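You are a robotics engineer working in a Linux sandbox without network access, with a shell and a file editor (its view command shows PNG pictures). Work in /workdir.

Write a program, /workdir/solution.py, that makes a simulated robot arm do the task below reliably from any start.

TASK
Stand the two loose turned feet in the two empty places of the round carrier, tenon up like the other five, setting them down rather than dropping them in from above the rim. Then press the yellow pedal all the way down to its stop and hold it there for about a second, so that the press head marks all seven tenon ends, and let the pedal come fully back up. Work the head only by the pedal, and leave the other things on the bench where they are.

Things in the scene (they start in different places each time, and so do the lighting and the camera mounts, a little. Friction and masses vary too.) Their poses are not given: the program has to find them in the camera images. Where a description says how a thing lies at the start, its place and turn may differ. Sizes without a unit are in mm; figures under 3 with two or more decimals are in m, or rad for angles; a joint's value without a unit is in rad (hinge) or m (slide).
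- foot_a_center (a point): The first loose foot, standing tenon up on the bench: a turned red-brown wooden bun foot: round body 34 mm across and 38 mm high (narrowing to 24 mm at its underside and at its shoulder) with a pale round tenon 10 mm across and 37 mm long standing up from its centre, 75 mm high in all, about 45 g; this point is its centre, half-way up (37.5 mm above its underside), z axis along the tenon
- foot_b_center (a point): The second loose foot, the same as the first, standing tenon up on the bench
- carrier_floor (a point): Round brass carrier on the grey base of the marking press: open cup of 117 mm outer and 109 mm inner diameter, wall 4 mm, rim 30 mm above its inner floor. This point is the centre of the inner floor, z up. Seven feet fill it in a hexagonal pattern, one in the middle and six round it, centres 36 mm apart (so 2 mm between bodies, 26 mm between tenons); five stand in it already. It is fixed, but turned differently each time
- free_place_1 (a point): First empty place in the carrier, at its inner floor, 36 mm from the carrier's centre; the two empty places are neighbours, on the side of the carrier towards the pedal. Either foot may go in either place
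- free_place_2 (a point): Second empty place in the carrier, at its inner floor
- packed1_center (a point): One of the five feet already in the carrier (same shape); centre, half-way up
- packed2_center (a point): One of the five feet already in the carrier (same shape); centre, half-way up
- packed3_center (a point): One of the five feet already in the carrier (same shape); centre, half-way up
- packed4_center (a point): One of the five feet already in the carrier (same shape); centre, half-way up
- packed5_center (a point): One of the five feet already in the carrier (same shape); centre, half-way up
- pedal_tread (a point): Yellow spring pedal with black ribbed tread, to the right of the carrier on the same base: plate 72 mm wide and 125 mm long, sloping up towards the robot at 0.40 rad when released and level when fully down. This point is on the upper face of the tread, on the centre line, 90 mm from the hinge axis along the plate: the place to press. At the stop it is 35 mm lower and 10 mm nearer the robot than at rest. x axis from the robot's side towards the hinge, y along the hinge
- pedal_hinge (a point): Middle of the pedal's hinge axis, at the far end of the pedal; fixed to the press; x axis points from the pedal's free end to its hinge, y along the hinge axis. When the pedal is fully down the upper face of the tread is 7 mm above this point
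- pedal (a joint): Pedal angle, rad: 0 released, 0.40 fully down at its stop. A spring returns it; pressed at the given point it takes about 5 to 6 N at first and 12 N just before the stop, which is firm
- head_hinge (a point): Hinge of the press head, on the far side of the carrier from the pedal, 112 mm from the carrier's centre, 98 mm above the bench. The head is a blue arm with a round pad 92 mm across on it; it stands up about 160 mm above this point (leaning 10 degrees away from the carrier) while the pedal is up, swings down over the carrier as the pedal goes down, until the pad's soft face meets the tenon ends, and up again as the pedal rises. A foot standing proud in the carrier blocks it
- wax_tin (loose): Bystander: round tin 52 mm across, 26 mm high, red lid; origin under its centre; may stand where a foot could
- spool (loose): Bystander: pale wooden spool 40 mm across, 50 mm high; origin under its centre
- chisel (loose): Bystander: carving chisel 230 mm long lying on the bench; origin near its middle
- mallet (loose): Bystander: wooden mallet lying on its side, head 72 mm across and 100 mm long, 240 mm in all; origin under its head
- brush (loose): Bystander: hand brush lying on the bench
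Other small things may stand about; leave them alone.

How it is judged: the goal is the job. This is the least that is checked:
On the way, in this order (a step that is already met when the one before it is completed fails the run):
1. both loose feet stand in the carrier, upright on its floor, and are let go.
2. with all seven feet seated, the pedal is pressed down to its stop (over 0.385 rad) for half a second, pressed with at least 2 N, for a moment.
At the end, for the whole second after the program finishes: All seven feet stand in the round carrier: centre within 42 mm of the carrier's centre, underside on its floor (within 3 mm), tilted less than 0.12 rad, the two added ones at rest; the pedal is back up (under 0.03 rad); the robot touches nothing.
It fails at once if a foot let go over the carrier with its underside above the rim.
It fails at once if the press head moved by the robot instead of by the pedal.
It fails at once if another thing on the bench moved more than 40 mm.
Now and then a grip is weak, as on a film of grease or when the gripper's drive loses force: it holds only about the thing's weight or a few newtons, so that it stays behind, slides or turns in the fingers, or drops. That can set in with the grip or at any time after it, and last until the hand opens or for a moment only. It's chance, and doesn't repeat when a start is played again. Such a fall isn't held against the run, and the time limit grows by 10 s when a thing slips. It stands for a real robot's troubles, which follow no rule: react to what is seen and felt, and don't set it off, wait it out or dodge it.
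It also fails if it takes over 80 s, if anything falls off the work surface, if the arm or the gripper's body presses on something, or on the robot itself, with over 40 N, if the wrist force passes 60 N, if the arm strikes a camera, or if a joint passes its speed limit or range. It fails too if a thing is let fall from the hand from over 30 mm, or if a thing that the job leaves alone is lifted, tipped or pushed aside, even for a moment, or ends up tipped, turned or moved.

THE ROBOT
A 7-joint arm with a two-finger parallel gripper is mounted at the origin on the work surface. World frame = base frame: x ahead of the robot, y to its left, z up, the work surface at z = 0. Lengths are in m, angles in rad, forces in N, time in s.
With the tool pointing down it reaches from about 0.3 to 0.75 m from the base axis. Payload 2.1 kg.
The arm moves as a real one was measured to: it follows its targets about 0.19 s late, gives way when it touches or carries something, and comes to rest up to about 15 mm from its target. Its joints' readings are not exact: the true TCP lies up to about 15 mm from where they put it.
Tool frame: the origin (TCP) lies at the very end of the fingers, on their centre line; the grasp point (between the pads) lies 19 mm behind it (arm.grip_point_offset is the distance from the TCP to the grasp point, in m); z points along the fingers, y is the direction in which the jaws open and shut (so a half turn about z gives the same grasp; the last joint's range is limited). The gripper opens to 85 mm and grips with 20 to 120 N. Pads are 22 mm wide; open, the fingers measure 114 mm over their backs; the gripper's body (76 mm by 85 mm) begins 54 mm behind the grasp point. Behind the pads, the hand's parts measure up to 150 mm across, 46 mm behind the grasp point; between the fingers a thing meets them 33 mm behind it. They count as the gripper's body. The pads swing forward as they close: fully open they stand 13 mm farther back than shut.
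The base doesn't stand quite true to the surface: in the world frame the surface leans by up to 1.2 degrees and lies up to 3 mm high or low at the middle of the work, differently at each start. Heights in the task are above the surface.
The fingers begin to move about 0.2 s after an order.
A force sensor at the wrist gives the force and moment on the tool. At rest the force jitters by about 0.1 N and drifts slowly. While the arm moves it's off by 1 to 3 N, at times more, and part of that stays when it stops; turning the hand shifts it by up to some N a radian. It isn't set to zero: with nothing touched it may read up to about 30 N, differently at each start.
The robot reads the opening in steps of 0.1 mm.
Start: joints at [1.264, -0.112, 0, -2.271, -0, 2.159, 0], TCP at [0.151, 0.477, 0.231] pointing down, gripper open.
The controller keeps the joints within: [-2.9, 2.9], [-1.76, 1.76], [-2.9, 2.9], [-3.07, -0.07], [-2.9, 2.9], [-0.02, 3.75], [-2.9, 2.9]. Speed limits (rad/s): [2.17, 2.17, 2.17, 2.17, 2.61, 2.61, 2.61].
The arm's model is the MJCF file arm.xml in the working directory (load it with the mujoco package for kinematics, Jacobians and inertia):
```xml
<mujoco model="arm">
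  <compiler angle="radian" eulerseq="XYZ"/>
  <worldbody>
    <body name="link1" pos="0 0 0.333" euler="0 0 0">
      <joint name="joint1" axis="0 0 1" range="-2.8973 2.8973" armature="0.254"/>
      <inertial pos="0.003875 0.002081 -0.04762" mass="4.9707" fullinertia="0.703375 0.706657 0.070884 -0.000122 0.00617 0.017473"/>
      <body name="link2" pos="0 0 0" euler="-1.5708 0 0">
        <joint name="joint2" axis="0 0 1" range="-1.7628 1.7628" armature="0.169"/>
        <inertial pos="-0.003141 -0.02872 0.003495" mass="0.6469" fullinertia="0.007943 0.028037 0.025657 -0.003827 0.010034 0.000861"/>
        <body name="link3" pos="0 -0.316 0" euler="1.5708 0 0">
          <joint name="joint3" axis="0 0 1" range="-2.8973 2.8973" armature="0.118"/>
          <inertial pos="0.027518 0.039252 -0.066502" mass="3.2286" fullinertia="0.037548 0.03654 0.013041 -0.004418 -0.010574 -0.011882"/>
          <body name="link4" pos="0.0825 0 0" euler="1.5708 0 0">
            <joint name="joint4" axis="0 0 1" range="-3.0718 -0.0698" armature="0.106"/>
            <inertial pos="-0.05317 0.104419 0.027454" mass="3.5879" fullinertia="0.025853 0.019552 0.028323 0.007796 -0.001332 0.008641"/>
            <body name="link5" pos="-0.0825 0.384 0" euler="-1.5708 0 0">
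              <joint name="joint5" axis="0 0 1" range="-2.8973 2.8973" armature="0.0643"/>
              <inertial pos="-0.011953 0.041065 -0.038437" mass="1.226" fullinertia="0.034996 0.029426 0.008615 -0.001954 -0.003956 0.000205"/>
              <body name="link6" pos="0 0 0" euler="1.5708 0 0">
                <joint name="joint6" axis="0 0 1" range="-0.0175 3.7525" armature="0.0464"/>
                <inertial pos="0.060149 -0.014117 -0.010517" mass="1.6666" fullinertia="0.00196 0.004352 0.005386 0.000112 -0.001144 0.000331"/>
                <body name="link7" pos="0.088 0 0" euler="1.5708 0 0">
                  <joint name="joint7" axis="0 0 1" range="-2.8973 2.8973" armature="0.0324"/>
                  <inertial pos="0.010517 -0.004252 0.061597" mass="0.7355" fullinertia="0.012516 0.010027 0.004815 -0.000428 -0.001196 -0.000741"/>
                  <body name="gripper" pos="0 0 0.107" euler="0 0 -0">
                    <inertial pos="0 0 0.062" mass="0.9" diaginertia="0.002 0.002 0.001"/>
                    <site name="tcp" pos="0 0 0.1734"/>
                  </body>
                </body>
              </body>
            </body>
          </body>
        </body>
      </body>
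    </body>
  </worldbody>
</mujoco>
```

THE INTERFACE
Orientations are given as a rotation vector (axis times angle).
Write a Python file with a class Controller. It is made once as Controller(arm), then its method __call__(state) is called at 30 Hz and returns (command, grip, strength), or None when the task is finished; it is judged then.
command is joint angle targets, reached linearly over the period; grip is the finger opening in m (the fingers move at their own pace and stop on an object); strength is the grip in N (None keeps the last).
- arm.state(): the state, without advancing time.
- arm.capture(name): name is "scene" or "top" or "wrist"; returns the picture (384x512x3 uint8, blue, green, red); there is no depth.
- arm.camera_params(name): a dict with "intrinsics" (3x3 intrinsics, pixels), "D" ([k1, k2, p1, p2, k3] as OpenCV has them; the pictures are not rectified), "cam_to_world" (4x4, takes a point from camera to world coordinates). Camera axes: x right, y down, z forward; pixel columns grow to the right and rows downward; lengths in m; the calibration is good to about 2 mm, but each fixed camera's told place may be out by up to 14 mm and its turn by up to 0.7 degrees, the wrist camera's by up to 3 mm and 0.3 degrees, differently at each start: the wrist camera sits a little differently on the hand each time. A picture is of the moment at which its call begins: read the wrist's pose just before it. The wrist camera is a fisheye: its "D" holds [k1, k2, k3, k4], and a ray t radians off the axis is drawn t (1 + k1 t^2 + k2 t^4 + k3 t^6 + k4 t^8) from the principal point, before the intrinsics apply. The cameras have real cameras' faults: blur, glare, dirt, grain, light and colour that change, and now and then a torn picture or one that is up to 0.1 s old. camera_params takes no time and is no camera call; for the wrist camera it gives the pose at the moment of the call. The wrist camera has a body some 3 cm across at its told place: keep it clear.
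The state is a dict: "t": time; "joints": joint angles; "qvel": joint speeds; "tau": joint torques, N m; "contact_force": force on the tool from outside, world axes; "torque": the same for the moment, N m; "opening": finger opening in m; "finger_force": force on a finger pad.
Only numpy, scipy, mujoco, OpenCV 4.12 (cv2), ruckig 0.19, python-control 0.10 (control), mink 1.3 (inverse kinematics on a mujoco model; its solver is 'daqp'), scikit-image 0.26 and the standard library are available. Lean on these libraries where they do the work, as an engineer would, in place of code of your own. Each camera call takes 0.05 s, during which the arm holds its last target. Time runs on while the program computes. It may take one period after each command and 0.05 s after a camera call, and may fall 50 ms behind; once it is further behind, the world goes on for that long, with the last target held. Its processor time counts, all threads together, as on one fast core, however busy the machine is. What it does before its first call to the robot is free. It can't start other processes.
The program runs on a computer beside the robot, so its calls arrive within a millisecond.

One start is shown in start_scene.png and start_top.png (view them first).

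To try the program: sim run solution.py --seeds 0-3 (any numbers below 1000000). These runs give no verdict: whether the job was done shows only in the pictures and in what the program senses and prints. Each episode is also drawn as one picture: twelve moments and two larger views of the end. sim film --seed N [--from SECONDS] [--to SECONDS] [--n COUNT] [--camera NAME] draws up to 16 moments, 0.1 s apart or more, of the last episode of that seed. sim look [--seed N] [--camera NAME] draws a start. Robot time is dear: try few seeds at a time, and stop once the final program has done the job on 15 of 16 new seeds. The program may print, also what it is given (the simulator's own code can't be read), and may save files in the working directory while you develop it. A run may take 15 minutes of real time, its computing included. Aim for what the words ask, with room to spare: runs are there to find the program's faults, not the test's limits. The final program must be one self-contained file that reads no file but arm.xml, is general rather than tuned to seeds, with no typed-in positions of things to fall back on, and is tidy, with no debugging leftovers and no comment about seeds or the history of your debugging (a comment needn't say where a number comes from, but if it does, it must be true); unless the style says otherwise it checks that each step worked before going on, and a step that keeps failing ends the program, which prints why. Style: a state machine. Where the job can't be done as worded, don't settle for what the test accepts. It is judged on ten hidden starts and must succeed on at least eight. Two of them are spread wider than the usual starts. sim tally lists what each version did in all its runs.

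View /workdir/start_scene.png

View /workdir/start_top.png

```bash
cd /workdir; ls -la; sim --help; sim run --help; sim look --help; sim film --help; nproc; python -V
```

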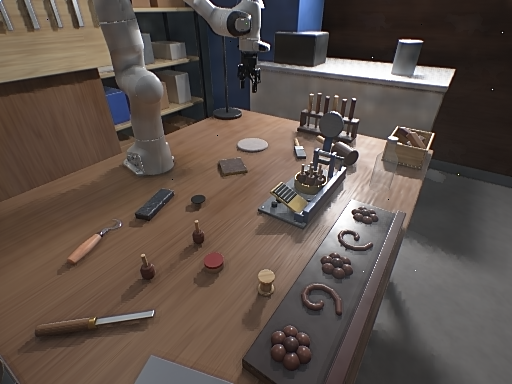

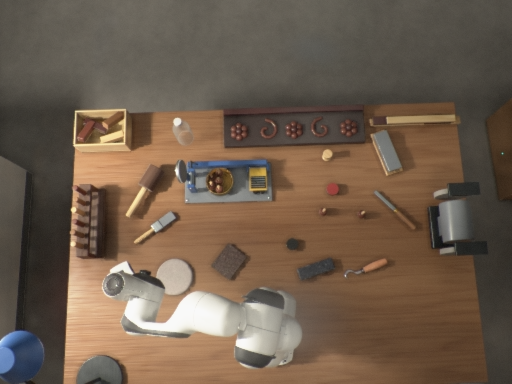

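```text
total 492
drwxr-xr-x  3 agent agent   4096 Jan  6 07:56 .
drwxr-xr-x 23 root  root    4096 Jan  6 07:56 ..
-rw-r--r--  1 agent agent   2533 Jan  1  1970 arm.xml
drwxr-xr-x  2 agent agent   4096 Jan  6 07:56 pics
-rw-r--r--  1 agent agent 247033 Jan  1  1970 start_scene.png
-rw-r--r--  1 agent agent 237392 Jan  1  1970 start_top.png
usage: sim [-h] {run,look,film,tally} ...

positional arguments:
  {run,look,film,tally}

options:
  -h, --help            show this help message and exit
usage: sim run [-h] [--seeds SEEDS] [--film] program

positional arguments:
  program

options:
  -h, --help     show this help message and exit
  --seeds SEEDS
  --film
usage: sim look [-h] [--seed SEED] [--camera CAMERA]

options:
  -h, --help       show this help message and exit
  --seed SEED
  --camera CAMERA
usage: sim film [-h] [--seed SEED] [--from START] [--to STOP] [--n N]
                [--camera CAMERA]

options:
  -h, --help       show this help message and exit
  --seed SEED
  --from START
  --to STOP
  --n N
  --camera CAMERA
4
Python 3.13.15
```

```bash
cd /workdir; for s in 0 1 2; do sim look --seed $s; done; sim look --seed 0 --camera wrist; ls -la pics; sim tally
```

```text
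picture: /workdir/pics/look_1.png
picture: /workdir/pics/look_2.png
picture: /workdir/pics/look_3.png
picture: /workdir/pics/look_4.png
total 1220
drwxr-xr-x 2 agent agent   4096 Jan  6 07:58 .
drwxr-xr-x 3 agent agent   4096 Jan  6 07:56 ..
-rw-r--r-- 1 agent agent 452848 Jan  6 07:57 look_1.png
-rw-r--r-- 1 agent agent 279436 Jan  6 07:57 look_2.png
-rw-r--r-- 1 agent agent 269469 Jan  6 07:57 look_3.png
-rw-r--r-- 1 agent agent 232653 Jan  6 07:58 look_4.png
no runs yet
```

View /workdir/pics/look_1.png

View /workdir/pics/look_2.png

View /workdir/pics/look_3.png

View /workdir/pics/look_4.png

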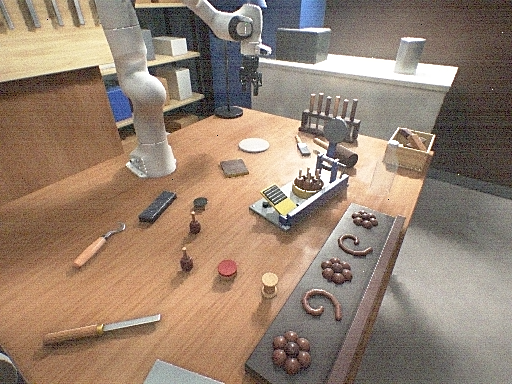

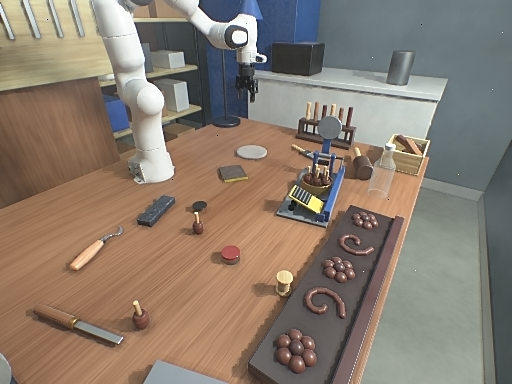

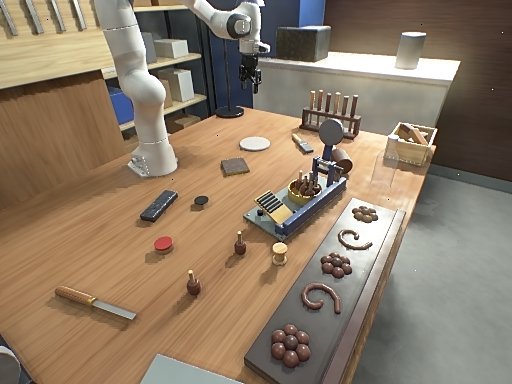

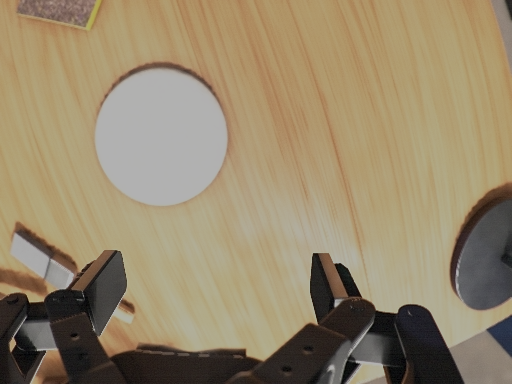

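```bash
cd /workdir; mkdir -p dev data; cat > dev/probe0.py <<'E'
import numpy as np, pickle, cv2, time, os
class Controller:
    def __init__(s, arm):
        s.arm=arm
    def __call__(s, st):
        a=s.arm
        d={'st':st,'gpo':a.grip_point_offset}
        for n in ('top','scene','wrist'):
            d[n+'_p']=a.camera_params(n); d[n]=[a.capture(n) for _ in range(3)]
        print(st, a.grip_point_offset, [x for x in dir(a) if x[0]!='_'])
        for n in ('top','scene','wrist'): print(n, d[n+'_p'])
        pickle.dump(d,open('data/p0_%d.pk'%(time.time()*1000),'wb'))
        return None
E
sim run dev/probe0.py --seeds 0-1; ls data
```

```text
seed 0: ran (1.75 s)
  peaks (forces smoothed over 0.04 s; joint_speed as a share of its limit): {'wrist_N': 0.03, 'joint_speed': 0.0}
  printed:
    {'t': 0.0, 'joints': array([ 1.26399861e+00, -1.12413135e-01,  2.90372677e-06, -2.27351074e+00,
            7.34968940e-08,  2.15934668e+00,  2.76221441e-06]), 'qvel': array([-7.39655104e-04, -4.27980589e-04, -8.01607714e-04, -3.13942683e-04,
            2.92787511e-04,  1.13980596e-03,  8.06853123e-05]), 'tau': array([ -0.12568203, -26.5073288 ,  -0.21278803,  22.55521385,
             0.57003423,   2.45956063,   0.11229352]), 'contact_force': array([  8.87826977,  17.27938819, -28.95671184]), 'torque': array([ 0.45656238, -0.55839927, -0.19642132]), 'finger_force': 0.0, 'opening': 0.085442} 0.0187 ['IKError', 'camera_params', 'capture', 'grip_point_offset', 'state']
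    top {'intrinsics': array([[484.05333333,   0.        , 268.94      ],
           [  0.        , 484.05333333, 202.91333333],
           [  0.        ,   0.        ,   1.        ]]), 'D': array([-0.0024,  0.    ,  0.    ,  0.    ,  0.    ]), 'cam_to_world': array([[-0.02333915, -0.97741964,  0.21001462,  0.0975134 ],
           [-0.99963066,  0.02574156,  0.00871261, -0.02926268],
           [-0.01392198, -0.20973371, -0.97765942,  2.01129535],
           [ 0.        ,  0.        ,  0.        ,  1.        ]])}
    scene {'intrinsics': array([[278.93333333,   0.        , 255.76666667],
           [  0.        , 278.93333333, 191.76666667],
           [  0.        ,   0.        ,   1.        ]]), 'D': array([0., 0., 0., 0., 0.]), 'cam_to_world': array([[ 0.83023206,  0.31439099, -0.46029669,  0.92170985],
           [ 0.55737772, -0.45831112,  0.69230123, -0.63725048],
           [ 0.00669418, -0.83132979, -0.55573912,  0.60336864],
           [ 0.        ,  0.        ,  0.        ,  1.        ]])}
    wrist {'intrinsics': array([[335.44,   0.  , 255.5 ],
           [  0.  , 335.2 , 191.5 ],
           [  0.  ,   0.  ,   1.  ]]), 'D': array([-0.012,  0.   ,  0.   ,  0.   ]), 'cam_to_world': array([[-9.53481313e-01,  2.88490627e-01,  8.74445165e-02,
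             1.08550161e-01],
           [ 3.01451755e-01,  9.12939911e-01,  2.75077366e-01,
             4.11224140e-01],
           [-4.74347186e-04,  2.88641431e-01, -9.57437151e-01,
             3.73262997e-01],
           [ 0.00000000e+00,  0.00000000e+00,  0.00000000e+00,
             1.00000000e+00]])}
seed 1: ran (1.75 s)
  peaks (forces smoothed over 0.04 s; joint_speed as a share of its limit): {'wrist_N': 0.07, 'joint_speed': 0.0}
  printed:
    {'t': 0.0, 'joints': array([ 1.26400033e+00, -1.12397778e-01,  4.89968444e-07, -2.27350270e+00,
            4.39150754e-07,  2.15935657e+00, -7.31675742e-07]), 'qvel': array([-0.00053739, -0.00010392,  0.00102375,  0.00052441,  0.00050975,
            0.0001701 ,  0.00038552]), 'tau': array([ -0.45132199, -26.06344451,  -0.55388229,  22.73591455,
             0.59980254,   2.50695152,   0.11321945]), 'contact_force': array([  2.63268386, -16.31940075,  -7.46273697]), 'torque': array([-0.18858598,  0.04172136, -0.18507308]), 'finger_force': 0.0, 'opening': 0.085442} 0.0187 ['IKError', 'camera_params', 'capture', 'grip_point_offset', 'state']
    top {'intrinsics': array([[484.05333333,   0.        , 268.94      ],
           [  0.        , 484.05333333, 202.91333333],
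           [  0.        ,   0.        ,   1.        ]]), 'D': array([-0.0024,  0.    ,  0.    ,  0.    ,  0.    ]), 'cam_to_world': array([[-0.03151705, -0.97949619,  0.19898213,  0.10299094],
           [-0.99941645,  0.03350663,  0.00663862,  0.00894079],
           [-0.01316972, -0.19865678, -0.97998063,  2.03015105],
           [ 0.        ,  0.        ,  0.        ,  1.        ]])}
    scene {'intrinsics': array([[278.93333333,   0.        , 255.76666667],
           [  0.        , 278.93333333, 191.76666667],
           [  0.        ,   0.        ,   1.        ]]), 'D': array([0., 0., 0., 0., 0.]), 'cam_to_world': array([[ 0.83538996,  0.2833842 , -0.47097454,  0.93698618],
           [ 0.5496427 , -0.43702208,  0.71197233, -0.64896073],
           [-0.00406456, -0.85364225, -0.52084391,  0.55531425],
           [ 0.        ,  0.        ,  0.        ,  1.        ]])}
    wrist {'intrinsics': array([[335.44,   0.  , 255.5 ],
           [  0.  , 335.2 , 191.5 ],
           [  0.  ,   0.  ,   1.  ]]), 'D': array([-0.012,  0.   ,  0.   ,  0.   ]), 'cam_to_world': array([[-9.53481301e-01,  2.88490579e-01,  8.74448137e-02,
             1.08551388e-01],
           [ 3.01451795e-01,  9.12939662e-01,  2.75078150e-01,
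             4.11228171e-01],
           [-4.74384157e-04,  2.88642268e-01, -9.57436899e-01,
             3.73256825e-01],
           [ 0.00000000e+00,  0.00000000e+00,  0.00000000e+00,
             1.00000000e+00]])}
2 run
p0_1799222301053.pk
p0_1799222301084.pk
```

```bash
cd /workdir; for s in 2 3 4 5 6 7; do sim look --seed $s --camera top; done; cat > dev/a.py <<'E'
import pickle,glob,numpy as np,cv2,mujoco
np.set_printoptions(precision=4,suppress=True)
m=mujoco.MjModel.from_xml_path('arm.xml');d=mujoco.MjData(m)
outs=[]
for f in sorted(glob.glob('data/p0*')):
    D=pickle.load(open(f,'rb'))
    d.qpos[:]=D['st']['joints'];mujoco.mj_kinematics(m,d)
    T=np.eye(4);T[:3,:3]=d.site_xmat[0].reshape(3,3);T[:3,3]=d.site_xpos[0]
    print(T);print(np.linalg.inv(T)@D['wrist_p']['cam_to_world'])
    # ortho
    xs=np.arange(0.85,0.15,-0.001);ys=np.arange(0.5,-0.6,-0.001)
    X,Y=np.meshgrid(xs,ys,indexing='ij');P=np.stack([X,Y,0*X+0.02],-1)
    row=[]
    for n in ('top','scene'):
        p=D[n+'_p'];C=p['cam_to_world'];c=(P-C[:3,3])@C[:3,:3];K=p['intrinsics']
        u=c[...,0]/c[...,2]*K[0,0]+K[0,2];v=c[...,1]/c[...,2]*K[1,1]+K[1,2]
        im=np.median(D[n],0).astype(np.uint8)
        o=cv2.remap(im,u.astype('f4'),v.astype('f4'),cv2.INTER_CUBIC)
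        for i in range(50,700,100): cv2.putText(o,'%.1f'%xs[i],(0,i),0,.5,(0,255,0))
        for i in range(0,1100,100): cv2.putText(o,'%.1f'%ys[i],(i,15),0,.5,(0,255,0))
        row.append(o)
    outs.append(np.hstack(row))
cv2.imwrite('pics/o.png',np.vstack(outs))
ims=[cv2.imread('pics/look_%d.png'%i) for i in range(5,11)]
cv2.imwrite('pics/o2.png',np.vstack([np.hstack([cv2.resize(i[90:300,110:440],None,fx=2.5,fy=2.5,interpolation=cv2.INTER_CUBIC) for i in ims[k:k+2]]) for k in (0,2,4)]))
E
python dev/a.py
```

View /workdir/pics/o.png

View /workdir/pics/o2.png

```text
picture: /workdir/pics/look_5.png
picture: /workdir/pics/look_6.png
picture: /workdir/pics/look_7.png
picture: /workdir/pics/look_8.png
picture: /workdir/pics/look_9.png
picture: /workdir/pics/look_10.png
[[ 0.302   0.9533 -0.0005  0.1507]
 [ 0.9533 -0.302  -0.0017  0.4757]
 [-0.0018 -0.     -1.      0.2305]
 [ 0.      0.      0.      1.    ]]
[[-0.0006  0.9569  0.2903 -0.0744]
 [-1.     -0.0007  0.0003 -0.0207]
 [ 0.0005 -0.2903  0.9569 -0.1426]
 [ 0.      0.      0.      1.    ]]
[[ 0.302   0.9533 -0.0005  0.1507]
 [ 0.9533 -0.302  -0.0017  0.4757]
 [-0.0017 -0.     -1.      0.2305]
 [ 0.      0.      0.      1.    ]]
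[[-0.0006  0.9569  0.2903 -0.0744]
 [-1.     -0.0007  0.0003 -0.0207]
 [ 0.0005 -0.2903  0.9569 -0.1426]
 [ 0.      0.      0.      1.    ]]
```

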